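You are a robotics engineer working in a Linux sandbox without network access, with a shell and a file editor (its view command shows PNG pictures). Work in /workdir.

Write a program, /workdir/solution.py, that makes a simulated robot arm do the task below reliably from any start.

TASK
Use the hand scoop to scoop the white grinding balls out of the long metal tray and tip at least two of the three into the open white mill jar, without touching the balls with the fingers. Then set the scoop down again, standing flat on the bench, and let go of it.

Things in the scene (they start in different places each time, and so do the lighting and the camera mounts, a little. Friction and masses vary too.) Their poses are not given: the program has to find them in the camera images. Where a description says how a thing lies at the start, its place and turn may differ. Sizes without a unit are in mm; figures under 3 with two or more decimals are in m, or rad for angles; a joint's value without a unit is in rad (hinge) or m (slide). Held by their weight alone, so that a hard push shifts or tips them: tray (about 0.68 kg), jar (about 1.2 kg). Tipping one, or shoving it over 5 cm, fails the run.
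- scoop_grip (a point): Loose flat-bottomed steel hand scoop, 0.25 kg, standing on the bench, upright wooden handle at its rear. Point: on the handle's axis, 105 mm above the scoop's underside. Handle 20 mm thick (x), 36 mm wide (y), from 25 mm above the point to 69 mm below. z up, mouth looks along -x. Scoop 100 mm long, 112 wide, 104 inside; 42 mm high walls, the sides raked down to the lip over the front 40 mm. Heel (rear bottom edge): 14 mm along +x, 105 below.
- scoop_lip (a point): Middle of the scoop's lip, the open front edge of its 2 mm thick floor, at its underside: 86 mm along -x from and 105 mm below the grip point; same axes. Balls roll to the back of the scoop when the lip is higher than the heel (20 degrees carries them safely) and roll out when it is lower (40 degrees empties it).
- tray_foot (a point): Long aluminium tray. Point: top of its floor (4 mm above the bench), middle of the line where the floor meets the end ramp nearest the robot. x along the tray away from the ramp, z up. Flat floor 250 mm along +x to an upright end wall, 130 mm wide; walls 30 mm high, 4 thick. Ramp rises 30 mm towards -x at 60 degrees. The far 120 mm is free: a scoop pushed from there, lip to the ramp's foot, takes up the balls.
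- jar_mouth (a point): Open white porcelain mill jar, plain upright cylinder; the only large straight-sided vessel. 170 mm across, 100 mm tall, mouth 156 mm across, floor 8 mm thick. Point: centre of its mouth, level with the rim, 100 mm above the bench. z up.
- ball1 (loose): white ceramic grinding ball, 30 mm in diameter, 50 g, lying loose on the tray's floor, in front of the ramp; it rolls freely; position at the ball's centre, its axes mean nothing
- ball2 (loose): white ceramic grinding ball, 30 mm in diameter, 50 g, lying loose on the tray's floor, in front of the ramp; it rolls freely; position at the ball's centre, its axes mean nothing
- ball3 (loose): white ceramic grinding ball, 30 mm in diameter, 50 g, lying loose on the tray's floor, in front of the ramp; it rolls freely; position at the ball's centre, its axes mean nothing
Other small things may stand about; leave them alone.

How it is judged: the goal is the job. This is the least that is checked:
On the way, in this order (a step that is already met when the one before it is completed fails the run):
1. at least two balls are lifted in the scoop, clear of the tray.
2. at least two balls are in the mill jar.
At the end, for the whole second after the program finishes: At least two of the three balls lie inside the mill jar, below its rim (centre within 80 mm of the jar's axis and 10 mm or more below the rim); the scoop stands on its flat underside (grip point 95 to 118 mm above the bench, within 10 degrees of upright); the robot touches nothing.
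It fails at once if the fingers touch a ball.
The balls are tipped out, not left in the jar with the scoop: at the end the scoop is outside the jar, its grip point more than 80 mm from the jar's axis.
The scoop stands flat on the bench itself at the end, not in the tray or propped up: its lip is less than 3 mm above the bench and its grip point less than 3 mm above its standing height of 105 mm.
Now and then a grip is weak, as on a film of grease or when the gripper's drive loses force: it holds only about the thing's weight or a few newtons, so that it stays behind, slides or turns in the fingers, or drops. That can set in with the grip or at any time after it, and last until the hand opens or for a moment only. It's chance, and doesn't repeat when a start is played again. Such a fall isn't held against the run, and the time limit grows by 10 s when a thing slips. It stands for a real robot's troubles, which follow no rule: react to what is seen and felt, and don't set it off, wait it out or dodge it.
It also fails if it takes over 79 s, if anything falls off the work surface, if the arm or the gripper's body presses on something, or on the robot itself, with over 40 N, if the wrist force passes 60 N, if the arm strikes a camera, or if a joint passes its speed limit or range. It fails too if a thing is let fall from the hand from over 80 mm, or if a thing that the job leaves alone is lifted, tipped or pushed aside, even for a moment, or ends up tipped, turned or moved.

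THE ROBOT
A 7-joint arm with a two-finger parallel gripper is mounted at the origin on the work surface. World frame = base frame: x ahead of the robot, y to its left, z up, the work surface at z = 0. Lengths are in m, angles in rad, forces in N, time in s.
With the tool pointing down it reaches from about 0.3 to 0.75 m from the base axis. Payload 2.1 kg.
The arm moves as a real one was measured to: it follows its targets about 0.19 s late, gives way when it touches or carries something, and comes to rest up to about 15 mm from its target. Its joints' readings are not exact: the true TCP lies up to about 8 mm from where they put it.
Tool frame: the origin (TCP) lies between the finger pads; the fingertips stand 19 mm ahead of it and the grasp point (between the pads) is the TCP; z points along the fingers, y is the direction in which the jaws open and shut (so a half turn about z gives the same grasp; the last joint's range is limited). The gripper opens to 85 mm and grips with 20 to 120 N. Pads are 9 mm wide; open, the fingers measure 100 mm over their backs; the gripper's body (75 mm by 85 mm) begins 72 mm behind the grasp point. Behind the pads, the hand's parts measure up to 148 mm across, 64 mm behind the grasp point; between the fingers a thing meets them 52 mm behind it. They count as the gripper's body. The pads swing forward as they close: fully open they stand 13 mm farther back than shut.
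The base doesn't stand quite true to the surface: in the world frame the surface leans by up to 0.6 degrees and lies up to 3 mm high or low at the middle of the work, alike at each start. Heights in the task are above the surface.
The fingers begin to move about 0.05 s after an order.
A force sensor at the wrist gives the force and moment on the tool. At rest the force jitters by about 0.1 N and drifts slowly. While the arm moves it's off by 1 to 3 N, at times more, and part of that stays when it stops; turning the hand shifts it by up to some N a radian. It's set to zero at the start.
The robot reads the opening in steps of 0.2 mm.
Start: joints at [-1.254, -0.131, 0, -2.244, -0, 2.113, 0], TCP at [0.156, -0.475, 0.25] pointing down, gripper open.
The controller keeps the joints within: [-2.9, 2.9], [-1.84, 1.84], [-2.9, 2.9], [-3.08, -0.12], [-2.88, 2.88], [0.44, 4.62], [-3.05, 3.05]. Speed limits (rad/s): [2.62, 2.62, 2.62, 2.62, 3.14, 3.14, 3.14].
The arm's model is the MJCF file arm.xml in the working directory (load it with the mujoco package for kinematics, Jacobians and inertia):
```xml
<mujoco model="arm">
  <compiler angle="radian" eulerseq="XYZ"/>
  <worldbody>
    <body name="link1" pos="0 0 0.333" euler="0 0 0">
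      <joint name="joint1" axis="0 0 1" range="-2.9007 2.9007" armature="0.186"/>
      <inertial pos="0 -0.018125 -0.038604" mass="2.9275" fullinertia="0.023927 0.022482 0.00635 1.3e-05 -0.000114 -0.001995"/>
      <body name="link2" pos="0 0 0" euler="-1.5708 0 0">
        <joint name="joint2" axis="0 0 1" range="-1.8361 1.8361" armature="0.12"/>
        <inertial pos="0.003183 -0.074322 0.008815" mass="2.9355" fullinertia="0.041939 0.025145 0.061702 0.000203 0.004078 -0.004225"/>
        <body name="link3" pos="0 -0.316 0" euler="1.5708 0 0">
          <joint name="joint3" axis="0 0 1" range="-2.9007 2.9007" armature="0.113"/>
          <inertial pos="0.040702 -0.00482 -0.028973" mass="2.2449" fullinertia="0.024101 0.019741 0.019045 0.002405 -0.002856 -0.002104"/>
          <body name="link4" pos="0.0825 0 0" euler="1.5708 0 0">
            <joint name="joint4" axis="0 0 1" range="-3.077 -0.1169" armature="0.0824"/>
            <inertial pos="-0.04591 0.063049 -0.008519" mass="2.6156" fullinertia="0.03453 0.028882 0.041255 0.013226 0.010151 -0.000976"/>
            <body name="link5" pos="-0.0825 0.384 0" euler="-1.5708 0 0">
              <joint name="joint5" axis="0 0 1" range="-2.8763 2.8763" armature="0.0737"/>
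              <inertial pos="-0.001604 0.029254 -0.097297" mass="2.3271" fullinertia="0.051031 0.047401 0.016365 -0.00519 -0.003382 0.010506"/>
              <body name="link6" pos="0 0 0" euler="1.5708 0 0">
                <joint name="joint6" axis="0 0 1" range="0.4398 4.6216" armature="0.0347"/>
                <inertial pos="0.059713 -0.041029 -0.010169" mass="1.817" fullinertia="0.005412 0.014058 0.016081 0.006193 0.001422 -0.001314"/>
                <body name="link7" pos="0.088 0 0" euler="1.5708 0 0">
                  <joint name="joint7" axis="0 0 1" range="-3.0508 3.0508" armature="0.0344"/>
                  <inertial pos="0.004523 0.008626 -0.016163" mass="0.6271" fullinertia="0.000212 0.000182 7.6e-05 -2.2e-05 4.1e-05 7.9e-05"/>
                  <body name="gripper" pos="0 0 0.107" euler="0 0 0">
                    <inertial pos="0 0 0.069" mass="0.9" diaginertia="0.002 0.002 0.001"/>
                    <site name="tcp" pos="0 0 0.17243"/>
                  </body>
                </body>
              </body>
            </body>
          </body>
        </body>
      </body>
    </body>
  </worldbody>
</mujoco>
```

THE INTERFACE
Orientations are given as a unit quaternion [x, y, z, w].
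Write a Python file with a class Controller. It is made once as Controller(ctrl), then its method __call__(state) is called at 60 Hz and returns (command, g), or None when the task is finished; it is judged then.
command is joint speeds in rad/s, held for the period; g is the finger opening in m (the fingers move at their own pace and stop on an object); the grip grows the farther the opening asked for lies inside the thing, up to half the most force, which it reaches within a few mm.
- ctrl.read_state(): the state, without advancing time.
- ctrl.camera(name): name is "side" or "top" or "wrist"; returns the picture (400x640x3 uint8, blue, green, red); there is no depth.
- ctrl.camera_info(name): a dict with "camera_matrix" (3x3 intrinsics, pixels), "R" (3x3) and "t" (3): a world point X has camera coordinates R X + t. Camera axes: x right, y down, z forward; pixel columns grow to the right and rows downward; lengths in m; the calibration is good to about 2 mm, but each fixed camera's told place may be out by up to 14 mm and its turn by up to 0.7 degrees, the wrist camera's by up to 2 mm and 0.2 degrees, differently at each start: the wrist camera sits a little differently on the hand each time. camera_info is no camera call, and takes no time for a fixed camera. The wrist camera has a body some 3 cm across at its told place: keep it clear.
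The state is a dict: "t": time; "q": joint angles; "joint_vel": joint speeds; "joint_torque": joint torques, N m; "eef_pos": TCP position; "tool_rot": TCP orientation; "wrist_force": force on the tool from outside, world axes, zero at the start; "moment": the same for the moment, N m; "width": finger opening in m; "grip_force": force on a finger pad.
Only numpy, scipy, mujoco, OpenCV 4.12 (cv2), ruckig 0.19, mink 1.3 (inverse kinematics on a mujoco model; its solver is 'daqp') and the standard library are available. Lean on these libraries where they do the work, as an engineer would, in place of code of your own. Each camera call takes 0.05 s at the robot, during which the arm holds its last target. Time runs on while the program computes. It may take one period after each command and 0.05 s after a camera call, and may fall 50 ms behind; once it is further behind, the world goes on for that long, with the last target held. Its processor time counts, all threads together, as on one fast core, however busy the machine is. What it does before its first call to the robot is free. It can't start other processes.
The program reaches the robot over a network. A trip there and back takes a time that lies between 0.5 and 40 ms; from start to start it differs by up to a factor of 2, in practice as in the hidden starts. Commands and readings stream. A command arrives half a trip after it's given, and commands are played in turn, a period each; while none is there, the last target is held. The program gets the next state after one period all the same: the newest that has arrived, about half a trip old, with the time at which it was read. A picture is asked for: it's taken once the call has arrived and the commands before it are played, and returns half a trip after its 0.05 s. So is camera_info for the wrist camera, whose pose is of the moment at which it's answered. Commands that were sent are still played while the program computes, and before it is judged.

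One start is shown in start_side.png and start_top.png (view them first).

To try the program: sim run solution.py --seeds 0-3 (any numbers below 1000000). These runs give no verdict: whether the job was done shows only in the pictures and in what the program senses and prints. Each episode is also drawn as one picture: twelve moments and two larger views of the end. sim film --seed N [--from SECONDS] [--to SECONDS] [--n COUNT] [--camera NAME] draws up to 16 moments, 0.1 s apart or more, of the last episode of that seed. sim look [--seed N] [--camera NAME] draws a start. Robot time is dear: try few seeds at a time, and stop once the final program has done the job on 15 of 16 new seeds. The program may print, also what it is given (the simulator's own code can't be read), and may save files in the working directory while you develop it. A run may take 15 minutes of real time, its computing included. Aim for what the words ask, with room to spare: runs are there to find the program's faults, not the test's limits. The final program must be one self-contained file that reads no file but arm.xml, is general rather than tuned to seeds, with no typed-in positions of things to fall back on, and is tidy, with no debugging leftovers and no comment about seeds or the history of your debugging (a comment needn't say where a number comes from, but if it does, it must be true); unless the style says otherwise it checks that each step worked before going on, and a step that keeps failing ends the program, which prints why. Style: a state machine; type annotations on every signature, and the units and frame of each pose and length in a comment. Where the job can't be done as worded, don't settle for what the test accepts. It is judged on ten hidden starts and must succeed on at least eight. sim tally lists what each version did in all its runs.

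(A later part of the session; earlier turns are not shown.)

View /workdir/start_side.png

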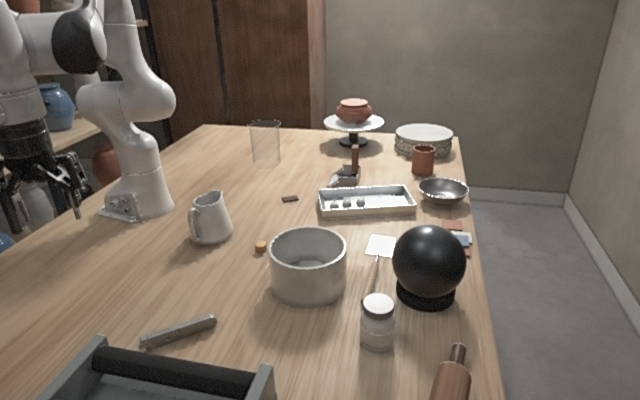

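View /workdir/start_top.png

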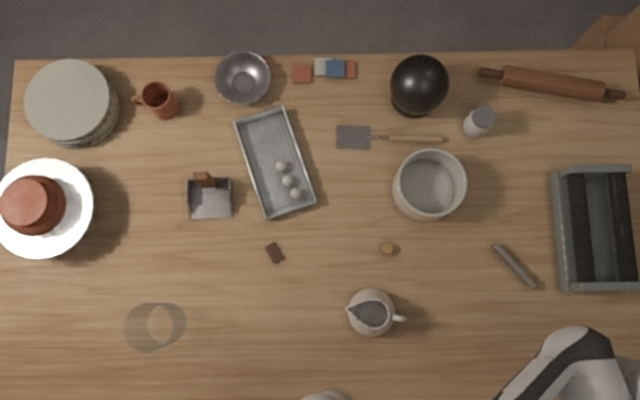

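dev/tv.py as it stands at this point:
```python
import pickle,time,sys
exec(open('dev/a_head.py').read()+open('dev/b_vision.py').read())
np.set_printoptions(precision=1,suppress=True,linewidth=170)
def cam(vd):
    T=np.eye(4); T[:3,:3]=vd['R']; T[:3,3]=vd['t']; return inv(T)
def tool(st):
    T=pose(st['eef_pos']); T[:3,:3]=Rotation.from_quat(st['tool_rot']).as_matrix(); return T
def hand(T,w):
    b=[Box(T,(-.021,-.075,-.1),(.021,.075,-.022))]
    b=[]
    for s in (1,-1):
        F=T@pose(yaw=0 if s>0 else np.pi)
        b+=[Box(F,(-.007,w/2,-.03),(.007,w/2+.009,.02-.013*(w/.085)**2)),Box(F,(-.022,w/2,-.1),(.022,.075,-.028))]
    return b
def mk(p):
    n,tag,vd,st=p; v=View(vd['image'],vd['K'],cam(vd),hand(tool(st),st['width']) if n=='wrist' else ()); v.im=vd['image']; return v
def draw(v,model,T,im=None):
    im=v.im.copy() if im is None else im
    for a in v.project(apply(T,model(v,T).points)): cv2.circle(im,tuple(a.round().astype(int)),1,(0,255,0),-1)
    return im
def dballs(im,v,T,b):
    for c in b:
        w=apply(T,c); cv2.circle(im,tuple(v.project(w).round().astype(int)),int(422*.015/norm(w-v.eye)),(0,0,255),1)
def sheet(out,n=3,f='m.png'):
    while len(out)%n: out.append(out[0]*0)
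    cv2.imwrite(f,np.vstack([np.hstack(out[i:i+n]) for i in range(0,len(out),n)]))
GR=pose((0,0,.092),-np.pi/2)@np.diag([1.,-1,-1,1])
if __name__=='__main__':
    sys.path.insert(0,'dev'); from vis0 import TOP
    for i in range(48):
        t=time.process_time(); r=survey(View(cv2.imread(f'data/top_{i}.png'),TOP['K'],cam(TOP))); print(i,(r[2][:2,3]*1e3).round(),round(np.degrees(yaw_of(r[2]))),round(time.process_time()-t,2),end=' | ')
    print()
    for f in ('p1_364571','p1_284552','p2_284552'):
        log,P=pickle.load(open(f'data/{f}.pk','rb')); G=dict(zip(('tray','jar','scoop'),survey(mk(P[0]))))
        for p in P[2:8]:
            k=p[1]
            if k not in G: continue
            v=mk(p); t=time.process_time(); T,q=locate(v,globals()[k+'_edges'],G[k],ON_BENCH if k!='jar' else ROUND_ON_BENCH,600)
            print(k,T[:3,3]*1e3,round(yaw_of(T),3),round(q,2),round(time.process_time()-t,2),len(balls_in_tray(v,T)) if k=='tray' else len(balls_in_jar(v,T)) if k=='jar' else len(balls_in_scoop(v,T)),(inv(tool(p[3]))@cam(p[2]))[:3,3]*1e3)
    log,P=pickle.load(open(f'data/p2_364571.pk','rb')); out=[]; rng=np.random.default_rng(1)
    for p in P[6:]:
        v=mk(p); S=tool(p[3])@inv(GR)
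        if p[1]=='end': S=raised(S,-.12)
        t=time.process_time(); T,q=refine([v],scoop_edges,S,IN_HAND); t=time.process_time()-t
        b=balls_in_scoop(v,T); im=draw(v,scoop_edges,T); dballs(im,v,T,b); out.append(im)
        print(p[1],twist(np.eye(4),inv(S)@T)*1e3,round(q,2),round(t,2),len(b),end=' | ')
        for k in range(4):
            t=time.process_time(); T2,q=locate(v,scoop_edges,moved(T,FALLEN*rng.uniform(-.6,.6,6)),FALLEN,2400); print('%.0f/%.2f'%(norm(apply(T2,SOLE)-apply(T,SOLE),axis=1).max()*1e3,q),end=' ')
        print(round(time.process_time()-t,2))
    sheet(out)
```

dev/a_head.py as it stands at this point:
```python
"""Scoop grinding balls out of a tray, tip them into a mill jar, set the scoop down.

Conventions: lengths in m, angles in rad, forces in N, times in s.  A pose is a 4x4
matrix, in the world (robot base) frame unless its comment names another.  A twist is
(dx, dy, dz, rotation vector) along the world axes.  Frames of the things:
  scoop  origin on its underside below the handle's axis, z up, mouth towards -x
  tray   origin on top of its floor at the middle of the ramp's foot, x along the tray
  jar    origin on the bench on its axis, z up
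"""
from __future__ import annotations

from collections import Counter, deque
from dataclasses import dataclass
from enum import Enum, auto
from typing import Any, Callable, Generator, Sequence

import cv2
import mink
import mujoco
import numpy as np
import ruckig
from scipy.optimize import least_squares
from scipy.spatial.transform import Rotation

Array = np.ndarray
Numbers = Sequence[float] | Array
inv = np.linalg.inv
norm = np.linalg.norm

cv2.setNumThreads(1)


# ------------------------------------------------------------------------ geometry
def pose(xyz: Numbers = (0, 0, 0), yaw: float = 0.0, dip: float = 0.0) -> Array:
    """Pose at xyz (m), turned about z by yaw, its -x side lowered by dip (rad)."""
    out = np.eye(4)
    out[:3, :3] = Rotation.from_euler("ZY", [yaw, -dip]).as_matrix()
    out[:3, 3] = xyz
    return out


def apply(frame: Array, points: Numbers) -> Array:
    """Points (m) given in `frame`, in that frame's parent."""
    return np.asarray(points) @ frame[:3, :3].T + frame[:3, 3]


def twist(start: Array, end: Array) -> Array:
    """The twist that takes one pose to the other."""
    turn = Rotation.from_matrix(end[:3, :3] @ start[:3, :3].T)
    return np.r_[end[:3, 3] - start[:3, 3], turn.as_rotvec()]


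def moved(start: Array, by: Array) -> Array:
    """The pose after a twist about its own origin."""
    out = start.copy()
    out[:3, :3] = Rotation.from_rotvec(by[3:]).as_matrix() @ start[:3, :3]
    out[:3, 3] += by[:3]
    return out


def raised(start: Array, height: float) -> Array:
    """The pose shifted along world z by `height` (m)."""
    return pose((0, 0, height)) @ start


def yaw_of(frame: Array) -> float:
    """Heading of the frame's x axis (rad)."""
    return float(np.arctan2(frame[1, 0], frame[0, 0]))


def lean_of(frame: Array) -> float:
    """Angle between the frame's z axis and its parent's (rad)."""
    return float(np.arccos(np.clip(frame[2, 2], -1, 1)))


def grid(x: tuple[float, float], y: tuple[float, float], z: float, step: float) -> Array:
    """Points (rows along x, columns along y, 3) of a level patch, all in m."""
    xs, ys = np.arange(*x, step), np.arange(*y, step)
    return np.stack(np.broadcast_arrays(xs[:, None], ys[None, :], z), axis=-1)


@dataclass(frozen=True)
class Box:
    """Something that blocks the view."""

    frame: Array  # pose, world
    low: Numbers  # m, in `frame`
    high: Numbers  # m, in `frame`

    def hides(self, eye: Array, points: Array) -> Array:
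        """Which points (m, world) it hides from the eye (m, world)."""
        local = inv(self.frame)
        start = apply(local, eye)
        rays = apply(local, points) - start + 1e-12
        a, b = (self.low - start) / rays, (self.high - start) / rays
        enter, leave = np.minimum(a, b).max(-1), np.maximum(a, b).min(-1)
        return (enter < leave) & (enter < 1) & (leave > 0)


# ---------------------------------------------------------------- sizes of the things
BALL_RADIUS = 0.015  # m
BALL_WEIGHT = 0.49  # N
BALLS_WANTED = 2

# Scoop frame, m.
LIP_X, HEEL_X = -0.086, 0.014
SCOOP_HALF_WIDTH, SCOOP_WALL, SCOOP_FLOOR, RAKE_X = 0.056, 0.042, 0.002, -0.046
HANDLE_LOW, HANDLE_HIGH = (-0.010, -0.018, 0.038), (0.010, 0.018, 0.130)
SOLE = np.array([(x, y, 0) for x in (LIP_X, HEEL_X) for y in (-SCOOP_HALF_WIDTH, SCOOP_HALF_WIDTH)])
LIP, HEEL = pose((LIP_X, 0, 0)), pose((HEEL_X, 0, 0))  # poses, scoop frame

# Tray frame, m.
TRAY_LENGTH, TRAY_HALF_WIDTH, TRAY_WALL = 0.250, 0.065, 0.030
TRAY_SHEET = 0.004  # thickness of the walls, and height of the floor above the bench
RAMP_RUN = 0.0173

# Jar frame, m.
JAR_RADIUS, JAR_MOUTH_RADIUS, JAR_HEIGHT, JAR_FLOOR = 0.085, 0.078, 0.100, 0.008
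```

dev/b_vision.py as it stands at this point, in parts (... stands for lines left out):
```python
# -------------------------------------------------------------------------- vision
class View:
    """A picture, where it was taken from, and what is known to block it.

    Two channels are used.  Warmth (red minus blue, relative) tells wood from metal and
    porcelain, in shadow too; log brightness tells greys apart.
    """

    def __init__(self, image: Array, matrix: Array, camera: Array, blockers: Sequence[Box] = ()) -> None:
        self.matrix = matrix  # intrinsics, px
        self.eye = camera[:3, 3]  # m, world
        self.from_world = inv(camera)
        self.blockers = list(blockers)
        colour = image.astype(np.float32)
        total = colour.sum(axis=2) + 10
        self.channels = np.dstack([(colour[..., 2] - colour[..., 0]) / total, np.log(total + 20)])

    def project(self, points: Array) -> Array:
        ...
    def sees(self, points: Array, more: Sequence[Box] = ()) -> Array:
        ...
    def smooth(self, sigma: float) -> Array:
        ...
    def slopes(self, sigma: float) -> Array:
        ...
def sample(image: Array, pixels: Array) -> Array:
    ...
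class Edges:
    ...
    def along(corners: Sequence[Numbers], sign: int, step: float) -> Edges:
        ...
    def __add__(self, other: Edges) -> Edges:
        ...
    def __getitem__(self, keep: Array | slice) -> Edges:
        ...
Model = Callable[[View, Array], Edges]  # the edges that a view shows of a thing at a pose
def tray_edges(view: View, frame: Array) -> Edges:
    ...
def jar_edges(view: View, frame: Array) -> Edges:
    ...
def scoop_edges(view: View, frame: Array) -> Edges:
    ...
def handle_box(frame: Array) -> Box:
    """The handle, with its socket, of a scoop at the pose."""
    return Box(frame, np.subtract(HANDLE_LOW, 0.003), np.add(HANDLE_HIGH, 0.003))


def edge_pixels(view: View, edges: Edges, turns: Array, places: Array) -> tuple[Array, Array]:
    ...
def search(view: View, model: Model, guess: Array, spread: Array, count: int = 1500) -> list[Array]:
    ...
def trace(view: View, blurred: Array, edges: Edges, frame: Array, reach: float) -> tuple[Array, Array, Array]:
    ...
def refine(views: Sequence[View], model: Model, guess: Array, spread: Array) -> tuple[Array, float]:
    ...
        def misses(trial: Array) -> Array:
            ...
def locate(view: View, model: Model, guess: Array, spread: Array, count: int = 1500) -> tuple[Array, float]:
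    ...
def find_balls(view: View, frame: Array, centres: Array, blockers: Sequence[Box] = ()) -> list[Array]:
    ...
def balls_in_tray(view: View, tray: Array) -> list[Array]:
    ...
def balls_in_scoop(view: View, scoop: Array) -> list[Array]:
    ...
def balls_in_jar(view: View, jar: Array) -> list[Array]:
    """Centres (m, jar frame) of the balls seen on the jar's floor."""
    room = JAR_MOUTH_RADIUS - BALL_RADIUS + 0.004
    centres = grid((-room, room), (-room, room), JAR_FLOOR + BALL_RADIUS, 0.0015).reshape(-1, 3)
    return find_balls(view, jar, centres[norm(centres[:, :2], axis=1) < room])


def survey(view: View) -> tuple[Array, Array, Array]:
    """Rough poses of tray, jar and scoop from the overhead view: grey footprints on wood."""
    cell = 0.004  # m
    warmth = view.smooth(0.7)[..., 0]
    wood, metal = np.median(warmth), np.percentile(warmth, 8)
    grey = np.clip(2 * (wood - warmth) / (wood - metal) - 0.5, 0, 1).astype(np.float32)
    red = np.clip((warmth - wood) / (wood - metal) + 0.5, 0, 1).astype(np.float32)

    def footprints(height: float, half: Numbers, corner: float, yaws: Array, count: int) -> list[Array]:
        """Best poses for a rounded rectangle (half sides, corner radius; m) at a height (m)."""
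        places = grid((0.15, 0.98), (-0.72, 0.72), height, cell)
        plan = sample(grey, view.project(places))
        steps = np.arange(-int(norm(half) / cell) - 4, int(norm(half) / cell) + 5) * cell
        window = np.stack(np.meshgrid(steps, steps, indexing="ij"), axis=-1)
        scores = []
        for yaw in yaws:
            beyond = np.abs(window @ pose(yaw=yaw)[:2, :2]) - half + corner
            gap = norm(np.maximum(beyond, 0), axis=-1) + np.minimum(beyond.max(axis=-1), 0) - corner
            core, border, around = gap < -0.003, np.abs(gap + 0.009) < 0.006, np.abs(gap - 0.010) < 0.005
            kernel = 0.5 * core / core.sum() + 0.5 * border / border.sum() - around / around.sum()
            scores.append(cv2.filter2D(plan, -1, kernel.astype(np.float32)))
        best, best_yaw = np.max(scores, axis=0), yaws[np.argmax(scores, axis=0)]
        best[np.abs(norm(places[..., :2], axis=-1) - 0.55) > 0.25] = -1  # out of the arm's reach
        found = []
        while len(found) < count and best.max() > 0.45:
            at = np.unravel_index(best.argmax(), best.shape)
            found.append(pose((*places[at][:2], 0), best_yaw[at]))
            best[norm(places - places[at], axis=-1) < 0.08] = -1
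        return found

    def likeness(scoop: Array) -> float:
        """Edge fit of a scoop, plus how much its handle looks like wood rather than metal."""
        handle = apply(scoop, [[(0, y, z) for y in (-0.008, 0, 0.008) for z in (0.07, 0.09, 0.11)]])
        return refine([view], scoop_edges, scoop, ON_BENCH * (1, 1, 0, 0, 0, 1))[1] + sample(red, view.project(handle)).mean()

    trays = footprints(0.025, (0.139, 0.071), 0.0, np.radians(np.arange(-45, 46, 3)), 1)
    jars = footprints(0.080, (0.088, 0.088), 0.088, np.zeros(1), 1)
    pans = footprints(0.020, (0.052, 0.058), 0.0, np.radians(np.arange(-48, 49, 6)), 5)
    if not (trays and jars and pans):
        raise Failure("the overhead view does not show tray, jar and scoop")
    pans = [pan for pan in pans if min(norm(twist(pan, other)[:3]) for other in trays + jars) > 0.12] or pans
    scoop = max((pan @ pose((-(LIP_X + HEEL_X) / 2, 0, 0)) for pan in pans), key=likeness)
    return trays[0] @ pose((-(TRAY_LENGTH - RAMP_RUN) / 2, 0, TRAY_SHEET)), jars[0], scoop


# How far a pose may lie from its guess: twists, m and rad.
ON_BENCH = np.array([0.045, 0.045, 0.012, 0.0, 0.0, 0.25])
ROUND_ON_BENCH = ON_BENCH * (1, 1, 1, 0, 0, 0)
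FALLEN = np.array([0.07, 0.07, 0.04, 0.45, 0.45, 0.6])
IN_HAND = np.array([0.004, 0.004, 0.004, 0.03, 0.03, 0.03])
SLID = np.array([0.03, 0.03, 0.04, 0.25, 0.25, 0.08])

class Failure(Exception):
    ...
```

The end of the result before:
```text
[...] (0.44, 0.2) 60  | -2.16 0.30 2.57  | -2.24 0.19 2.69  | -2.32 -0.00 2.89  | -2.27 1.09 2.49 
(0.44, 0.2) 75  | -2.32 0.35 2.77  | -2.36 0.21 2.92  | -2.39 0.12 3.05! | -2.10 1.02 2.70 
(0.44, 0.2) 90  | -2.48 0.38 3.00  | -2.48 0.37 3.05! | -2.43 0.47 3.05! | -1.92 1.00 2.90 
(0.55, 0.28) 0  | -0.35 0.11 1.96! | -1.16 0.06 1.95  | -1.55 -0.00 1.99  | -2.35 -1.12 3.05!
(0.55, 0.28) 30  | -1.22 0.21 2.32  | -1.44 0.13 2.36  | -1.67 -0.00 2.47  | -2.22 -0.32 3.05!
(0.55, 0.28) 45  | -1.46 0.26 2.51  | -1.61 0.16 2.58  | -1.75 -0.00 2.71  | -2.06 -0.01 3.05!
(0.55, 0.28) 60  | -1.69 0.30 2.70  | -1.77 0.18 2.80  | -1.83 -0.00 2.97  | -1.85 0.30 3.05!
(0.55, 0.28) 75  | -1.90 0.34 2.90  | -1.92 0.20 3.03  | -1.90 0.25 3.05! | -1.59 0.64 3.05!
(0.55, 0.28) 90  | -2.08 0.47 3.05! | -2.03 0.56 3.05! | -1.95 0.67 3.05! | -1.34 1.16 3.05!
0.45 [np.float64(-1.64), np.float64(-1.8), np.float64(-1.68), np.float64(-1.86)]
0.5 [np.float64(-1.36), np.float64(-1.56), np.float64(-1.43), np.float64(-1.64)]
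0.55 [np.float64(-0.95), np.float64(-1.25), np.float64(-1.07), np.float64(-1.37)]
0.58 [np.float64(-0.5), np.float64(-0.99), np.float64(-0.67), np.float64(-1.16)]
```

```bash
cd /workdir; python3 - <<'E'
s=open('dev/a_head.py').read()
s=s.replace("HANDLE_LOW, HANDLE_HIGH = (-0.010, -0.018, 0.038), (0.010, 0.018, 0.130)","HANDLE_LOW, HANDLE_HIGH = (-0.0092, -0.0172, 0.043), (0.0092, 0.0172, 0.1295)  # the wood as seen, edges rounded")
s=s.replace("LIP, HEEL = pose((LIP_X, 0, 0)), pose((HEEL_X, 0, 0))  # poses, scoop frame","LIP, HEEL = pose((LIP_X, 0, 0)), pose((HEEL_X, 0, 0))  # poses, scoop frame\nPAN = pose(((LIP_X + HEEL_X) / 2, 0, 0))  # pose of the underside's middle, scoop frame")
s=s.replace("cv2.setNumThreads(1)\n",'''cv2.setNumThreads(1)


class Failure(Exception):
    """The job cannot go on; the text says why."""


class Upset(Exception):
    """A slip or a knock that calls for recovery; the text says what was noticed."""
''')
open('dev/a_head.py','w').write(s)
s=open('dev/b_vision.py').read()
s=s[:s.index("# How far a pose may lie")]
s=s.replace("# -------------------------------------------------------------------------- vision\n",'''# -------------------------------------------------------------------------- vision
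# How far a pose may lie from its guess: twists, m and rad.
ON_BENCH = np.array([0.045, 0.045, 0.012, 0.0, 0.0, 0.25])
ROUND_ON_BENCH = ON_BENCH * (1, 1, 1, 0, 0, 0)
NEARBY = np.array([0.004, 0.004, 0.001, 0.0, 0.0, 0.03])
DROPPED_FLAT = np.array([0.09, 0.09, 0.010, 0.0, 0.0, 0.7])
DROPPED_ASKEW = np.array([0.07, 0.07, 0.04, 0.45, 0.45, 0.6])
GOOD_FIT = 0.55  # least share of a thing's edges that a picture must confirm


''')
s=s.replace("pan @ pose((-(LIP_X + HEEL_X) / 2, 0, 0))","pan @ inv(PAN)").replace("np.subtract(HANDLE_LOW, 0.003), np.add(HANDLE_HIGH, 0.003)","np.subtract(HANDLE_LOW, (0.004, 0.004, 0.008)), np.add(HANDLE_HIGH, 0.003)")
s=s.replace("def survey(",'''def handle_shift(before: View, after: View, scoop: Array) -> Array | None:
    """How far the handle's foot has moved (px) between two wrist views; None if it is gone.

    `scoop` is the scoop's pose when `before` was taken.
    """
    u, v = before.project(apply(scoop, (0, HANDLE_HIGH[1], HANDLE_LOW[2]))).round().astype(int)
    patch = before.smooth(1.0)[v - 16 : v + 30, u - 34 : u + 26, 0]
    margin = 45  # px
    area = after.smooth(1.0)[v - 16 - margin : v + 30 + margin, u - 34 - margin : u + 26 + margin, 0]
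    _, match, _, at = cv2.minMaxLoc(cv2.matchTemplate(area, patch, cv2.TM_CCOEFF_NORMED))
    return np.array(at, float) - margin if match > 0.6 else None


def survey(''')
open('dev/b_vision.py','w').write(s)
E
cat > dev/c_motion.py <<'E'
# -------------------------------------------------------------------------- motion
PERIOD = 1 / 60  # s


class Kinematics:
    """Differential inverse kinematics, kept off the joint limits and the stretched elbow."""

    def __init__(self, q: Array) -> None:
        self.model = mujoco.MjModel.from_xml_path("arm.xml")
        self.model.jnt_range[:] += (0.09, -0.09)  # rad
        self.model.jnt_range[3, 1] = -0.65  # rad
        self.configuration = mink.Configuration(self.model, q.copy())
        self.tcp = mink.FrameTask("tcp", "site", position_cost=1.0, orientation_cost=0.5, lm_damping=0.01)
        self.posture = mink.PostureTask(self.model, np.array([0, 0, 0.008, 0, 0.002, 0, 0.003]))
        self.posture.set_target(np.zeros(7))
        speeds = {f"joint{i}": 1.6 for i in range(1, 8)}  # rad/s
        self.limits = [mink.ConfigurationLimit(self.model), mink.VelocityLimit(self.model, speeds)]

    def step(self, goal: Array, duration: float) -> Array:
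        """Joint angles after heading for a TCP pose for `duration` (s)."""
        self.tcp.set_target(mink.SE3.from_matrix(goal))
        speed = mink.solve_ik(self.configuration, [self.tcp, self.posture], duration, "daqp", 1e-5, limits=self.limits)
        self.configuration.integrate_inplace(speed, duration)
        return self.configuration.q

    def jacobian(self) -> Array:
        """TCP twist per joint angle, at the present configuration."""
        out = np.zeros((6, 7))
        mujoco.mj_jacSite(self.model, self.configuration.data, out[:3], out[3:], 0)
        return out

    def reaches(self, q: Array, goals: Sequence[Array]) -> bool:
        """Whether the TCP poses can be passed in turn, from joint angles q, with travel to spare."""
        self.configuration.update(q)
        for goal in goals:
            for _ in range(15):
                q = self.step(goal, 0.2)
                if norm(self.tcp.compute_error(self.configuration)) < 0.001:
                    break
            else:
                return False
            if np.abs(q[:, None] - self.model.jnt_range).min() < 0.06:
                return False
        return True


class Servo:
    """Turns TCP goals into joint speeds, making up for the arm's sag and joint friction."""

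    LAG = 13  # periods by which the arm's readings trail its goal
    JOINT_STIFFNESS = np.diag([80.0, 60, 100, 50, 70, 50, 20])  # N m/rad
    TCP_STIFFNESS = np.diag([400.0, 400, 400, 30, 30, 30])  # N/m, N m/rad
    FRICTION = np.array([1.1, 1.0, 0.6, 1.05, 1.4, 0.9, 0.5])  # N m, the part that is fed forward
    PLAY = 0.003  # rad of travel after which a joint counts as having reversed

    def __init__(self, q: Array) -> None:
        self.kinematics = Kinematics(q)
        self.sent = q.copy()  # rad, the joint target that the speeds sent so far add up to
        self.wanted = deque([q.copy()] * (self.LAG + 1), maxlen=self.LAG + 1)  # rad
        self.trim = np.zeros(7)  # rad
        self.trailing = q.copy()  # rad, follows the target with PLAY

    def speeds(self, goal: Array, q: Array, excess_force: float | None) -> Array:
        """Joint speeds (rad/s) for a TCP pose; given an excess upward force (N), height follows that."""
        self.wanted.append(self.kinematics.step(goal, PERIOD))
        jacobian = self.kinematics.jacobian()
        error = self.wanted[0] - q
        if excess_force is not None:
            upward = np.linalg.pinv(jacobian)[:, 2]
            error -= upward * (jacobian[2] @ error)
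            self.trim += upward * np.clip(0.0015 * excess_force, -0.006, 0.02) * PERIOD
        pace = np.abs(np.diff(self.wanted, axis=0)).max() / PERIOD  # rad/s
        self.trim = np.clip(self.trim + 2.2 * error * PERIOD / (1 + pace / 0.2), -0.05, 0.05)
        target = self.wanted[-1] + self.trim
        self.trailing = np.clip(self.trailing, target - self.PLAY, target + self.PLAY)
        stiffness = self.JOINT_STIFFNESS + jacobian.T @ self.TCP_STIFFNESS @ jacobian
        target += 0.3 * error + np.linalg.solve(stiffness, self.FRICTION * (target - self.trailing) / self.PLAY)
        speeds = np.clip((target - self.sent) / PERIOD, -1.9, 1.9)
        self.sent += speeds * PERIOD
        return speeds


Path = Callable[[float], Array]  # pose as a function of progress, 0 to 1


def line(start: Array, end: Array) -> Path:
    """Straight path between two poses."""
    by = twist(start, end)
    return lambda progress: moved(start, progress * by)


def timing(length: float, speed: float, acceleration: float) -> Array:
    """Jerk-limited progress (0 to 1) at each period, over a length (m) at m/s and m/s^2."""
    length = max(length, 0.001)
    task, trajectory = ruckig.InputParameter(1), ruckig.Trajectory(1)
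    task.current_position, task.target_position = [0.0], [length]
    task.max_velocity, task.max_acceleration, task.max_jerk = [speed], [acceleration], [4 * acceleration]
    ruckig.Ruckig(1).calculate(task, trajectory)
    times = np.linspace(0, trajectory.duration, int(trajectory.duration / PERIOD) + 2)[1:]
    return np.array([trajectory.at_time(t)[0][0] for t in times]) / length


def afloat(scoop: Array, height: float) -> Array:
    """The scoop's pose shifted along z until its lowest corner is at world height (m)."""
    return raised(scoop, height - apply(scoop, SOLE)[:, 2].min())


def hand_boxes(tcp: Array, width: float) -> list[Box]:
    """The fingers as the wrist camera sees them, for a TCP pose and an opening (m)."""
    tip = 0.020 - 0.013 * (width / 0.085) ** 2  # m ahead of the TCP
    boxes = []
    for side in (tcp, tcp @ pose(yaw=np.pi)):
        boxes.append(Box(side, (-0.007, width / 2, -0.030), (0.007, width / 2 + 0.009, tip)))
        boxes.append(Box(side, (-0.022, width / 2, -0.100), (0.022, 0.075, -0.028)))
    return boxes


E
cat > dev/d_task.py <<'E'
# ----------------------------------------------------------------------------- job
# TCP pose in the scoop frame.  The jaws shut along the scoop's x, so that the pads' faces,
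# not friction, take the pitching moment of the load.
GRASP = pose((0, 0, 0.092), yaw=-np.pi / 2) @ np.diag([1.0, -1.0, -1.0, 1.0])
OPEN, SHUT = 0.075, 0.0  # m
HELD_WIDTH = (0.014, 0.027)  # m, opening with the handle between the pads
FIRM_GRIP = 25.0  # N on a pad
KNOCK = 16.0  # N at the wrist
REST_FORCE = 2.5  # N that the floor takes while the scoop rests on it: its weight
CARRY_DIP, POUR_START, POUR_END = -0.33, -0.17, 0.70  # rad, lip below heel
LOW_FLIGHT, HIGH_FLIGHT = 0.068, JAR_HEIGHT + 0.028  # m, lowest corner above the bench
POUR_LIP_X = -0.015  # m, from the jar's axis along the scoop's heading
POUR_LIP_HEIGHT = np.polyfit((POUR_START, 0.25, POUR_END), (0.145, 0.097, 0.070), 2)  # m by dip (rad)
MAX_VISITS = 5  # entries into any one state


class State(Enum):
    SURVEY = auto()
    FIND_SCOOP = auto()
    GRASP = auto()
    LIFT = auto()
    ENTER_TRAY = auto()
    SWEEP = auto()
    TAKE_UP = auto()
    POUR = auto()
    SET_DOWN = auto()
    CHECK_JAR = auto()
    RECOVER = auto()
    DONE = auto()


Steps = Generator[None, None, Any]  # yields once a period; a state's steps return the next state


class Controller:
    """State machine; the method named after a state runs it."""

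    def __init__(self, ctrl: Any) -> None:
        self.ctrl = ctrl
        self.read(ctrl.read_state())
        self.servo = Servo(self.q)
        self.planner = Kinematics(self.q)
        self.goal = self.tcp  # pose wanted of the TCP
        self.trail = deque([self.goal], maxlen=45)  # its latest values
        self.opening = OPEN  # m
        self.support: float | None = None  # N, upward wrist force to keep instead of a height
        self.mount = inv(self.tcp) @ self.camera_pose("wrist")  # wrist camera's pose, tool frame

        self.tray = self.jar = self.scoop = np.eye(4)  # poses as last seen
        self.home: Array | None = None  # pose in which the scoop first stood
        self.balls: list[Array] | None = None  # centres (m, tray frame); None once disturbed
        self.hold = GRASP  # measured TCP pose, scoop frame
        self.hold_view: tuple[View, Array] | None = None  # wrist view and scoop pose at the grasp
        self.empty_force = 0.0  # N, upward wrist force with the empty scoop aloft
        self.wanted = BALLS_WANTED  # balls still to go into the jar
        self.loaded = self.poured = self.dropped = False
        self.watch_grip = self.watch_force = False

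        self.visits: Counter[State] = Counter()
        self.enter(State.SURVEY)

    def __call__(self, state: dict[str, Any]) -> tuple[Array, float] | None:
        self.read(state)
        try:
            self.advance()
        except Failure as reason:
            print(f"{self.time:.1f} s: giving up in {self.state.name}: {reason}")
            return None
        if self.state is State.DONE:
            return None
        self.trail.append(self.goal)
        excess = None if self.support is None else self.force[2] - self.support
        return self.servo.speeds(self.goal, self.q, excess), self.opening

    def advance(self) -> None:
        """Run the present state for a period."""
        try:
            self.watch()
            next(self.steps)
        except StopIteration as finished:
            self.enter(finished.value)
        except Upset as reason:
            print(f"{self.time:.1f} s: {reason} in {self.state.name}")
            self.enter(State.RECOVER)

    def enter(self, state: State) -> None:
        self.visits[state] += 1
        if self.visits[state] > MAX_VISITS:
            raise Failure(f"{state.name} was tried {MAX_VISITS} times")
        self.state = state
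        self.watch_force = state is not State.RECOVER
        if state is State.RECOVER:
            self.watch_grip = False
        if state is not State.DONE:
            self.steps: Steps = getattr(self, state.name.lower())()

    # ---- senses
    def read(self, state: dict[str, Any]) -> None:
        self.time = state["t"]
        self.q = np.array(state["q"])
        self.moving = np.abs(state["joint_vel"]).max() > 0.04
        self.tcp = pose(state["eef_pos"])  # pose by the joints' readings
        self.tcp[:3, :3] = Rotation.from_quat(state["tool_rot"]).as_matrix()
        self.force = np.array(state["wrist_force"])  # N, world
        self.width, self.grip_force = state["width"], state["grip_force"]  # m, N

    def has_handle(self) -> bool:
        return self.opening == SHUT and HELD_WIDTH[0] < self.width < HELD_WIDTH[1]

    def held(self) -> Array:
        """Pose of the scoop in the hand."""
        return self.tcp @ inv(self.hold)

    def aimed(self) -> Array:
        """Pose that the goal gives the scoop in the hand."""
        return self.goal @ inv(self.hold)

    def watch(self) -> None:
        if self.watch_force and norm(self.force) > KNOCK:
            raise Upset(f"knock of {norm(self.force):.0f} N")
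        if self.watch_grip and not self.has_handle():
            raise Upset("the handle left the fingers")
        if self.watch_grip and self.grip_force < FIRM_GRIP:
            raise Upset(f"the grip weakened to {self.grip_force:.0f} N")

    def camera_pose(self, name: str) -> Array:
        info = self.ctrl.camera_info(name)
        return inv(np.block([[np.array(info["R"]), np.reshape(info["t"], (3, 1))], [0, 0, 0, 1]]))

    def look(self) -> View:
        """Wrist view; the arm should be at rest."""
        image = self.ctrl.camera("wrist")
        self.read(self.ctrl.read_state())
        return View(image, self.wrist_matrix, self.tcp @ self.mount, hand_boxes(self.tcp, self.width))

    def look_past_scoop(self) -> View:
        """Wrist view for finding things other than the scoop in the hand."""
        view = self.look()
        low, high = (LIP_X - 0.003, -SCOOP_HALF_WIDTH - 0.003, 0), (HEEL_X + 0.003, SCOOP_HALF_WIDTH + 0.003, SCOOP_WALL)
        view.blockers += [Box(self.held(), low, high), handle_box(self.held())]
        return view

    def check_hold(self, view: View, tolerate: float = 0.0) -> None:
        """Compare the handle with the view at the grasp; a slide up to `tolerate` (m) is allowed for."""
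        before, scoop = self.hold_view
        shift = handle_shift(before, view, scoop)
        if shift is not None and norm(shift) < 3.5:
            return
        if shift is not None:
            slides = np.arange(0, 0.05, 0.001)  # m, out of the fingers
            feet = before.project(apply(scoop, [(0, HANDLE_HIGH[1], HANDLE_LOW[2] - s) for s in slides]))
            gaps = norm(feet - feet[0] - shift, axis=1)
            if gaps.min() < 10 and slides[gaps.argmin()] < tolerate:
                self.hold = inv(scoop) @ inv(before.from_world) @ inv(self.mount)
                self.hold = raised(self.hold, slides[gaps.argmin()])
                print(f"{self.time:.1f} s: allowing for a slide of {1000 * slides[gaps.argmin()]:.0f} mm")
                return
        raise Upset("the scoop has shifted in the fingers")

    def in_tray(self, scoop: Array) -> bool:
        """Whether the scoop's whole underside is over the tray's inside."""
        x, y, _ = apply(inv(self.tray) @ scoop, SOLE).T
        return bool(x.min() > -RAMP_RUN and x.max() < TRAY_LENGTH + 0.004 and np.abs(y).max() < TRAY_HALF_WIDTH + 0.004)

    def stands_on_bench(self, scoop: Array) -> bool:
        centre = apply(inv(self.tray) @ scoop, PAN[:3, 3])
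        over_tray = -0.03 < centre[0] < TRAY_LENGTH + 0.03 and abs(centre[1]) < TRAY_HALF_WIDTH + 0.03
        return lean_of(scoop) < 0.06 and abs(scoop[2, 3] - self.home[2, 3]) < 0.010 and not over_tray

    # ---- moves
    def wait(self, duration: float) -> Steps:
        for _ in range(round(duration / PERIOD)):
            yield

    def follow(self, path: Path, speed: float, acceleration: float = 0.5) -> Steps:
        """Take the TCP along a path at m/s and m/s^2; a radian of turn counts as 0.3 m."""
        marks = [path(progress) for progress in np.linspace(0, 1, 7)]
        legs = [twist(a, b) for a, b in zip(marks[:-1], marks[1:])]
        length = sum(max(norm(leg[:3]), 0.3 * norm(leg[3:])) for leg in legs)  # m
        for progress in timing(length, speed, acceleration):
            self.goal = path(progress)
            yield

    def steer(self, path: Path, speed: float, acceleration: float = 0.5) -> Steps:
        """Take the scoop in the hand along a path."""
        yield from self.follow(lambda progress: path(progress) @ self.hold, speed, acceleration)

    def settle(self, tolerance: float, patience: float = 1.2) -> Steps:
        """Wait up to `patience` (s) for the TCP to rest within `tolerance` (m) of its goal."""
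        yield from self.wait(0.25)
        for _ in range(round(patience / PERIOD)):
            error = twist(self.tcp, self.goal)
            if not self.moving and norm(error[:3]) < tolerance and norm(error[3:]) < 5 * tolerance:
                return
            yield

    def hover(self, tcp: Array) -> Steps:
        """Bring the empty hand to rest at a TCP pose."""
        yield from self.follow(line(self.goal, tcp), 0.45, 0.9)
        yield from self.settle(0.012)

    def flight(self, start: Array, end: Array) -> Path:
        """Path for the scoop from above one pose to above another: low, but clear of the jar."""
        straight = line(start @ PAN, end @ PAN)

        def path(progress: float) -> Array:
            pan = straight(progress)
            nearness = np.clip((0.33 - norm(pan[:2, 3] - self.jar[:2, 3])) / 0.17, 0, 1)
            height = LOW_FLIGHT + (HIGH_FLIGHT - LOW_FLIGHT) * (1 - np.cos(np.pi * nearness)) / 2
            return afloat(pan @ inv(PAN), self.jar[2, 3] + height)

        return path

    def fly(self, end: Array, speed: float) -> Steps:
        """Carry the scoop to above a pose."""
        path = self.flight(self.aimed(), end)
        yield from self.steer(line(self.aimed(), path(0)), 0.15)
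        yield from self.steer(path, speed)

    def land(self, scoop: Array) -> Steps:
        """Lower the scoop until something carries it; returns how far above the pose that was (m)."""
        free = self.force[2]
        above = self.aimed()[2, 3] - scoop[2, 3]
        while above > -0.015 and self.force[2] - free < (3.5 if above > 0.012 else 2.0):
            above -= np.clip(2.5 * above, 0.018, 0.06) * PERIOD
            self.goal = raised(scoop, above) @ self.hold
            yield
        self.keep_height()
        self.support = free + REST_FORCE
        yield from self.wait(0.25)
        return self.held()[2, 3] - scoop[2, 3]

    def keep_height(self) -> None:
        """Make the present height the goal, ending any force control."""
        self.support = None
        self.goal = raised(self.goal, self.tcp[2, 3] - self.goal[2, 3])

    def let_go(self) -> Steps:
        """Open the fingers and draw them off the handle."""
        self.watch_grip = False
        self.keep_height()
        self.opening = OPEN
        yield from self.wait(0.55)
        if self.width < OPEN - 0.015:
            yield from self.wait(1.0)
        if self.width < HELD_WIDTH[1] + 0.01:
            raise Failure("the fingers do not open")
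        yield from self.follow(line(self.goal, self.goal @ pose((0, 0, -0.075))), 0.2, 0.8)

    # ---- plans
    def in_tray_at(self, lip_x: float) -> Array:
        """Pose of the scoop flat on the tray's floor, its lip `lip_x` (m) from the ramp's foot."""
        return self.tray @ pose((lip_x, 0, 0)) @ inv(LIP)

    def landing(self) -> float:
        """Lip's distance (m) from the ramp's foot at which the scoop fits in behind most balls."""
        along = np.array([ball[0] for ball in self.balls])
        free = [x for x in (0.130, 0.135, 0.140, 0.143, *np.arange(0.125, 0.04, -0.005))
                if not ((along > x - BALL_RADIUS - 0.007) & (along < x + 0.107 + BALL_RADIUS)).any()]
        for x in sorted(free, key=lambda x: (along > x).sum()):
            if self.planner.reaches(self.q, [raised(self.in_tray_at(x), LOW_FLIGHT) @ self.hold]):
                return x
        raise Failure("the tray has no free place within reach for the scoop")

    def pouring(self, heading: float, dip: float) -> Array:
        """Pose of the scoop at a heading and a dip (rad): the lip sinks into the jar as it tips."""
        lip = pose((POUR_LIP_X, 0, np.polyval(POUR_LIP_HEIGHT, dip)), dip=dip)
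        return pose(self.jar[:3, 3], heading) @ lip @ inv(LIP)

    def pour_heading(self, start: Array) -> float:
        """A heading (rad) at which the arm can pour, if possible with the heel towards the tray."""
        towards = self.in_tray_at(0.1)[:2, 3] - self.jar[:2, 3]
        liked = np.clip(np.arctan2(towards[1], towards[0]), -0.35, 0.7)
        for heading in sorted(np.arange(-1.2, 2.3, 0.15), key=lambda h: abs(h - liked)):
            path = self.flight(start, self.pouring(heading, POUR_START))
            poses = [path(progress) for progress in (0.3, 0.6, 0.8)]
            poses += [self.pouring(heading, dip) for dip in np.linspace(POUR_START, POUR_END, 5)]
            if self.planner.reaches(self.q, [scoop @ self.hold for scoop in poses]):
                return heading
        raise Failure("the jar is out of reach")

    # ---- states
    def inspect(self, name: str, model: Model, guess: Array, spread: Array, tcp: Array) -> Steps:
        """Measure a thing with the wrist camera from a TCP pose; returns its pose and the view."""
        for extra in (0.0, 0.04):  # m higher
            yield from self.hover(raised(tcp, extra))
            view = self.look()
            found, quality = locate(view, model, guess, spread * (1 + 15 * extra), 600)
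            if quality > GOOD_FIT:
                return found, view
        raise Failure(f"the wrist camera does not find the {name}")

    def inspect_jar(self) -> Steps:
        x, y = self.jar[:2, 3]
        tcp = pose((x, y, 0.17), np.arctan2(y, x) / 2) @ pose((0.02, -0.04, 0)) @ GRASP
        self.jar, view = yield from self.inspect("jar", jar_edges, self.jar, ROUND_ON_BENCH, tcp)
        return len(balls_in_jar(view, self.jar))

    def inspect_tray(self) -> Steps:
        tcp = raised(self.in_tray_at(0.04), 0.14) @ GRASP
        self.tray, view = yield from self.inspect("tray", tray_edges, self.tray, ON_BENCH, tcp)
        self.balls = balls_in_tray(view, self.tray)

    def survey(self) -> Steps:
        """Find everything from above, then measure jar and tray from close by."""
        self.wrist_matrix = np.array(self.ctrl.camera_info("wrist")["camera_matrix"])
        matrix = np.array(self.ctrl.camera_info("top")["camera_matrix"])
        self.tray, self.jar, self.scoop = survey(View(self.ctrl.camera("top"), matrix, self.camera_pose("top")))
        yield from self.inspect_jar()
        yield from self.inspect_tray()
        return State.FIND_SCOOP

    def find_scoop(self) -> Steps:
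        """Measure the scoop where it stands, or where it has fallen."""
        if not self.dropped:
            tcp = raised(self.scoop, 0.11) @ pose((-0.01, 0, 0)) @ GRASP
            self.scoop, _ = yield from self.inspect("scoop", scoop_edges, self.scoop, ON_BENCH, tcp)
            return State.GRASP
        self.scoop = yield from self.find_fallen()
        self.dropped = False
        if self.poured and self.stands_on_bench(self.scoop):
            return State.CHECK_JAR
        return State.GRASP

    def find_fallen(self) -> Steps:
        """Search below the pose in which the scoop was last held; returns its pose."""
        last = self.scoop
        flat = pose((*(last @ PAN)[:2, 3], self.home[2, 3] + 0.002), yaw_of(last)) @ inv(PAN)
        for height in (0.17, 0.22):  # m
            yield from self.hover(raised(flat, height) @ PAN @ GRASP)
            view = self.look()
            fits = [locate(view, scoop_edges, flat, DROPPED_FLAT),
                    locate(view, scoop_edges, raised(flat, 0.025), DROPPED_ASKEW),
                    locate(view, scoop_edges, raised(last, -0.025), DROPPED_ASKEW)]
            for found, quality in sorted(fits, key=lambda fit: -fit[1])[:2]:
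                tcp = found @ pose((-0.01, 0, 0.10)) @ GRASP
                if quality < GOOD_FIT or not self.planner.reaches(self.q, [tcp]):
                    continue
                yield from self.hover(tcp)
                close = self.look()
                found, _ = locate(close, scoop_edges, found, DROPPED_ASKEW / 5, 600)
                found, quality = refine([view, close], scoop_edges, found, DROPPED_ASKEW / 5)
                if quality > GOOD_FIT:
                    return found
        raise Failure("the fallen scoop is not to be seen in a pose that can be grasped")

    def grasp(self) -> Steps:
        """Take the handle and measure how it sits in the hand."""
        tcp = self.scoop @ GRASP
        yield from self.follow(line(self.goal, tcp @ pose((0, 0, -0.06))), 0.2, 0.8)
        yield from self.follow(line(self.goal, tcp), 0.1)
        yield from self.settle(0.002)
        self.opening = SHUT
        yield from self.wait(0.75)
        if not self.has_handle() or self.grip_force < FIRM_GRIP:
            raise Upset("no firm grip on the handle")
        view = self.look()
        scoop, quality = refine([view], scoop_edges, self.tcp @ inv(GRASP), NEARBY)
        if quality < 0.4:
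            raise Upset("the scoop is not seen in the hand")
        self.hold, self.hold_view = inv(scoop) @ self.tcp, (view, scoop)
        self.watch_grip = True
        if self.home is None:
            self.home = pose(scoop[:3, 3], yaw_of(scoop))
        if not self.poured and self.in_tray(scoop) and lean_of(scoop) < 0.06:
            return State.SWEEP
        return State.TAKE_UP if balls_in_scoop(view, scoop) else State.LIFT

    def lift(self) -> Steps:
        """Raise the empty scoop a little and see that it has come along."""
        self.loaded = False
        yield from self.steer(line(self.aimed(), raised(self.aimed(), 0.03)), 0.1)
        yield from self.wait(0.3)
        self.check_hold(self.look())
        self.empty_force = self.force[2]
        return State.SET_DOWN if self.poured else State.ENTER_TRAY

    def enter_tray(self) -> Steps:
        """Set the scoop on the tray's floor behind the balls."""
        slope = pose(dip=CARRY_DIP if self.loaded else 0.0)
        if self.balls is None:
            yield from self.fly(self.in_tray_at(0.0) @ slope, 0.25)
            yield from self.settle(0.01)
            view = self.look_past_scoop()
            tray, quality = locate(view, tray_edges, self.tray, ON_BENCH / 2, 600)
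            self.tray = tray if quality > GOOD_FIT else self.tray
            self.balls = balls_in_tray(view, self.tray)
        lip_x = self.landing()
        yield from self.fly(self.in_tray_at(lip_x), 0.25)
        yield from self.steer(line(self.aimed(), raised(self.in_tray_at(lip_x), TRAY_WALL + 0.015)), 0.12)
        yield from self.settle(0.004)
        view = self.look_past_scoop()
        self.check_hold(view)
        tray, quality = refine([view], tray_edges, self.tray, NEARBY)
        if quality > GOOD_FIT:
            self.tray = tray
            yield from self.steer(line(self.aimed(), raised(self.in_tray_at(lip_x), TRAY_WALL + 0.012)), 0.05)
        yield from self.settle(0.002)
        if not self.loaded:
            self.empty_force = self.force[2]
        self.balls = None
        above = yield from self.land(self.in_tray_at(lip_x))
        if above > 0.012:
            print(f"{self.time:.1f} s: the scoop came to rest {1000 * above:.0f} mm above the tray's floor")
            self.keep_height()
            return State.ENTER_TRAY
        return State.SWEEP

    def sweep(self) -> Steps:
        """Push the scoop along the floor until its lip is at the ramp's foot."""
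        if self.support is None:
            self.support = self.empty_force + REST_FORCE
        end = self.in_tray_at(0.001)
        end[2, 3] = self.aimed()[2, 3]
        yield from self.steer(line(self.aimed(), end), 0.06, 0.12)
        yield from self.wait(0.5)
        return State.TAKE_UP

    def take_up(self) -> Steps:
        """Rock the scoop back on its heel, raise it and count the balls in it."""
        self.keep_height()
        self.loaded = True
        heel = self.aimed() @ HEEL
        rocked = pose(heel[:3, 3], yaw_of(heel)) @ pose((-0.008, 0, 0.008), dip=CARRY_DIP)
        rock = line(heel, rocked)
        yield from self.steer(lambda progress: rock(progress) @ inv(HEEL), 0.12, 0.3)
        yield from self.steer(line(self.aimed(), raised(self.aimed(), 0.035)), 0.1)
        yield from self.wait(0.35)
        view = self.look()
        self.check_hold(view)
        seen = len(balls_in_scoop(view, self.held()))
        felt = (self.empty_force - self.force[2]) / BALL_WEIGHT
        print(f"{self.time:.1f} s: balls in the scoop: {seen} seen, {felt:.1f} by weight")
        self.loaded = seen > 0
        if seen and (self.poured or max(seen, felt + 0.25) >= self.wanted):
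            return State.POUR
        return State.SET_DOWN if self.poured else State.ENTER_TRAY

    def pour(self) -> Steps:
        """Carry the balls to the jar and tip them in."""
        heading = self.pour_heading(self.aimed())
        yield from self.fly(self.pouring(heading, POUR_START), 0.2)
        yield from self.settle(0.006, 0.6)
        self.check_hold(self.look(), tolerate=0.03)
        yield from self.steer(line(self.aimed(), self.pouring(heading, POUR_START)), 0.1)
        self.poured = True
        yield from self.steer(lambda u: self.pouring(heading, POUR_START + u * (POUR_END - POUR_START)), 0.16, 0.4)
        for _ in range(3):
            yield from self.wait(0.5)
            view = self.look()
            self.loaded = bool(balls_in_scoop(view, self.held()))
            if not self.loaded:
                break
        yield from self.steer(lambda u: raised(self.pouring(heading, POUR_END * (1 - u)), 0.012 * u), 0.25, 0.6)
        if self.loaded:
            print(f"{self.time:.1f} s: a ball seems to have stayed in the scoop")
        return State.SET_DOWN

    def set_down(self) -> Steps:
        """Stand the scoop where it first stood, let go and see that it stands flat."""
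        yield from self.fly(self.home, 0.3)
        yield from self.settle(0.003)
        self.check_hold(self.look(), tolerate=0.045)
        yield from self.land(self.home)
        yield from self.let_go()
        yield from self.hover(raised(self.goal, 0.03))
        view = self.look()
        self.scoop, quality = locate(view, scoop_edges, self.home, DROPPED_ASKEW / 5, 600)
        if quality > GOOD_FIT and self.stands_on_bench(self.scoop):
            return State.CHECK_JAR
        print(f"{self.time:.1f} s: the scoop does not seem to stand flat")
        self.scoop, self.dropped = self.home, True
        return State.FIND_SCOOP

    def check_jar(self) -> Steps:
        """Count the balls in the jar; go round again if the tray holds what is missing."""
        yield from self.follow(line(self.goal, raised(self.goal, max(0.0, 0.24 - self.goal[2, 3]))), 0.3, 0.9)
        count = yield from self.inspect_jar()
        print(f"{self.time:.1f} s: {count} balls in the jar")
        if count >= BALLS_WANTED:
            return State.DONE
        self.wanted, self.poured = BALLS_WANTED - count, False
        yield from self.inspect_tray()
        if len(self.balls) < self.wanted:
            raise Failure("too few balls are left in the tray")
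        return State.FIND_SCOOP

    def recover(self) -> Steps:
        """After a slip or a knock: put the scoop down if it is still held, and take it afresh."""
        resting = self.support is not None or self.hold_view is None
        self.keep_height()
        if norm(self.force) > KNOCK / 2:
            yield from self.follow(line(self.goal, self.trail[0]), 0.15, 1.0)
        self.scoop = self.held()
        if self.has_handle() and not resting:
            yield from self.put_back()
        self.dropped = True
        if not self.stands_on_bench(self.scoop):
            self.balls = None
        yield from self.let_go()
        return State.FIND_SCOOP

    def put_back(self) -> Steps:
        """Land the scoop on the nearest safe place, for as long as it stays in the fingers."""
        lip_x = apply(inv(self.tray) @ self.aimed(), LIP[:3, 3])[0]
        if self.in_tray(self.aimed()):
            place = self.in_tray_at(np.clip(lip_x, 0.004, 0.14))
        else:
            place = self.in_tray_at(0.01) if self.loaded else self.home
        moves = self.deliver(place)
        for _ in moves:
            if not self.has_handle():
                return
            self.scoop = self.held()
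            yield

    def deliver(self, place: Array) -> Steps:
        """Bring the scoop down at a pose, though it may hang lower in the fingers than it did."""
        if norm(twist(self.aimed() @ PAN, place @ PAN)[:2]) > 0.03:
            yield from self.fly(place, 0.25)
        above = max(self.aimed()[2, 3] - place[2, 3], 0.0)
        yield from self.steer(line(self.aimed(), raised(place, above)), 0.2)
        yield from self.wait(0.2)
        yield from self.land(place)
E
cat > dev/wrap.txt <<'E'


import pickle
_C=Controller
class Controller(_C):
    def __init__(s,ctrl):
        s.log=[]; s.pics=[]; s.name='%d'%(abs(ctrl.camera_info('top')['t'][0])*1e6); print('log',s.name)
        class W:
            read_state=staticmethod(ctrl.read_state); camera_info=staticmethod(ctrl.camera_info)
            def camera(_,n):
                im=ctrl.camera(n); st=ctrl.read_state()
                T=s.camera_pose(n) if n!='wrist' else None
                if T is None:
                    T=pose(st['eef_pos']); T[:3,:3]=Rotation.from_quat(st['tool_rot']).as_matrix(); T=T@s.mount
                T=inv(T); s.pics.append((n,s.state.name,dict(image=im,K=s.wrist_matrix if n=='wrist' else ctrl.camera_info(n)['camera_matrix'],R=T[:3,:3],t=T[:3,3]),st)); return im
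        s.line=[]
        super().__init__(W())
    def enter(s,st):
        s.line.append('%s %.1f'%(st.name,s.time)); super().enter(st)
    def __call__(s,st):
        try: r=super().__call__(st)
        except Exception:
            import traceback; print(traceback.format_exc()); r=None
        s.log.append(dict(st,ph=s.state.name,goal=s.goal,e=twist(s.tcp,s.servo.kinematics.configuration.get_transform_frame_to_world('tcp','site').as_matrix()),tray=s.tray,jar=s.jar,hold=s.hold,scoop=s.scoop,g=s.opening))
        if r is None:
            print(' '.join(s.line)); print(NOTES); pickle.dump((s.log,s.pics),open(f'data/r_{s.name}.pk','wb'))
        return r
NOTES=[]
def _spy(name,fmt):
    f=globals()[name]
    def g(*a,**k):
        r=f(*a,**k); NOTES.append(fmt(a,r)); return r
    globals()[name]=g
_spy('locate',lambda a,r:'%s %.2f'%(a[1].__name__[0],r[1]))
_spy('handle_shift',lambda a,r:None if r is None else '%d,%d'%tuple(r))
E
cat > dev/build.sh <<'E'
cd /workdir; cat dev/a_head.py dev/b_vision.py dev/c_motion.py dev/d_task.py > solution.py; cat solution.py dev/wrap.txt > dev/logged.py
E
sh dev/build.sh; cat > dev/reach2.py <<'E'
exec(open('solution.py').read())
import time
c=Controller.__new__(Controller); c.q=np.array([0,.3,0,-2,0,2.2,1.5]); c.planner=Kinematics(c.q); c.hold=GRASP
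for foot in ((.45,0),(.53,-.08),(.53,.08)):
  print(foot)
  for y in (-.38,-.3,-.2,.2,.28,.36):
    s=''
    for x in (.43,.5,.55,.6,.63,.66):
        c.tray=pose((*foot,.004)); c.jar=pose((x,y,0)); st=afloat(c.in_tray_at(0)@pose(dip=CARRY_DIP),.05); t=time.process_time()
        try:
            h=c.pour_heading(st); t=time.process_time()-t
            K=Kinematics(c.q); [K.step(st@GRASP,.1) for i in range(30)]; f=c.flight(st,c.pouring(h,POUR_START)); [K.step(f(0)@GRASP,.1) for i in range(30)]
            Q=[K.step(f(u)@GRASP,PERIOD) for u in timing(max(.3*abs(h),np.hypot(x-foot[0],y-foot[1])),.2,.5)]+[K.step(c.pouring(h,POUR_START+u*.87)@GRASP,PERIOD) for u in timing(.26,.16,.4)]
            s+=' | %4.0f v%.1f %.2fs'%(np.degrees(h),abs(np.diff(Q,axis=0)).max()*60,t)
        except Failure: s+=' |  --            '
    print(y,s)
E
OMP_NUM_THREADS=1 python3 dev/reach2.py
```

```text
(0.45, 0)
-0.38  |   43 v0.7 0.00s |   43 v0.6 0.00s |   43 v0.6 0.00s |   43 v0.6 0.00s |   52 v0.6 0.01s |   60 v0.7 0.01s
-0.3  |   43 v0.8 0.00s |   43 v0.8 0.00s |   43 v0.7 0.00s |   43 v0.7 0.00s |   43 v0.7 0.00s |   52 v0.6 0.01s
-0.2  |   43 v0.9 0.00s |   43 v0.9 0.00s |   43 v0.9 0.00s |   43 v0.8 0.00s |   43 v0.8 0.00s |   43 v0.9 0.00s
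0.2  |   43 v1.6 0.04s |   17 v1.6 0.03s |  -17 v1.6 0.00s |   17 v1.6 0.03s |   52 v1.4 0.04s |   69 v1.2 0.04s
0.28  |    9 v1.6 0.02s |   -9 v1.6 0.01s |  -17 v1.6 0.00s |   60 v1.3 0.04s |   77 v1.1 0.04s |   95 v0.7 0.05s
0.36  |   -0 v1.6 0.02s |   -9 v1.6 0.01s |   60 v1.6 0.04s |   95 v0.9 0.04s |  103 v0.8 0.05s |  112 v0.6 0.05s
(0.53, -0.08)
-0.38  |   43 v0.7 0.00s |   43 v0.7 0.00s |   43 v0.7 0.00s |   43 v0.7 0.00s |   52 v0.7 0.01s |   60 v0.8 0.01s
-0.3  |   34 v0.9 0.00s |   43 v0.8 0.00s |   43 v0.8 0.00s |   43 v0.8 0.00s |   43 v0.7 0.00s |   52 v0.8 0.01s
-0.2  |   26 v1.2 0.00s |   26 v1.1 0.00s |   34 v1.0 0.00s |   43 v0.8 0.00s |   43 v0.8 0.00s |   43 v0.9 0.00s
0.2  |   43 v1.6 0.03s |   17 v1.6 0.03s |  -17 v1.6 0.00s |   17 v1.6 0.03s |   52 v1.4 0.04s |   69 v1.2 0.04s
0.28  |    9 v1.6 0.02s |   -9 v1.6 0.01s |  -17 v1.6 0.00s |   60 v1.3 0.04s |   77 v1.1 0.04s |   95 v0.7 0.04s
0.36  |   -0 v1.6 0.01s |   -9 v1.6 0.01s |   60 v1.6 0.04s |   95 v0.9 0.04s |  103 v0.8 0.04s |  112 v0.6 0.05s
(0.53, 0.08)
-0.38  |   43 v0.7 0.00s |   43 v0.6 0.00s |   43 v0.6 0.00s |   43 v0.6 0.00s |   52 v0.6 0.01s |   60 v0.6 0.01s
-0.3  |   43 v0.8 0.00s |   43 v0.8 0.00s |   43 v0.7 0.00s |   43 v0.7 0.00s |   43 v0.7 0.00s |   52 v0.6 0.01s
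-0.2  |   43 v0.9 0.00s |   43 v0.9 0.00s |   43 v0.9 0.00s |   43 v0.8 0.00s |   43 v0.8 0.00s |   43 v0.9 0.00s
0.2  |   43 v1.6 0.03s |   17 v1.6 0.03s |  -17 v1.6 0.00s |   17 v1.6 0.03s |   52 v1.4 0.03s |   69 v1.2 0.03s
0.28  |    9 v1.6 0.02s |   -9 v1.6 0.01s |  -17 v1.6 0.00s |   60 v1.3 0.03s |   77 v1.1 0.04s |   95 v0.7 0.04s
0.36  |   -0 v1.6 0.01s |   -9 v1.6 0.01s |   60 v1.6 0.04s |   95 v0.9 0.04s |  103 v0.8 0.05s |  112 v0.6 0.05s
```

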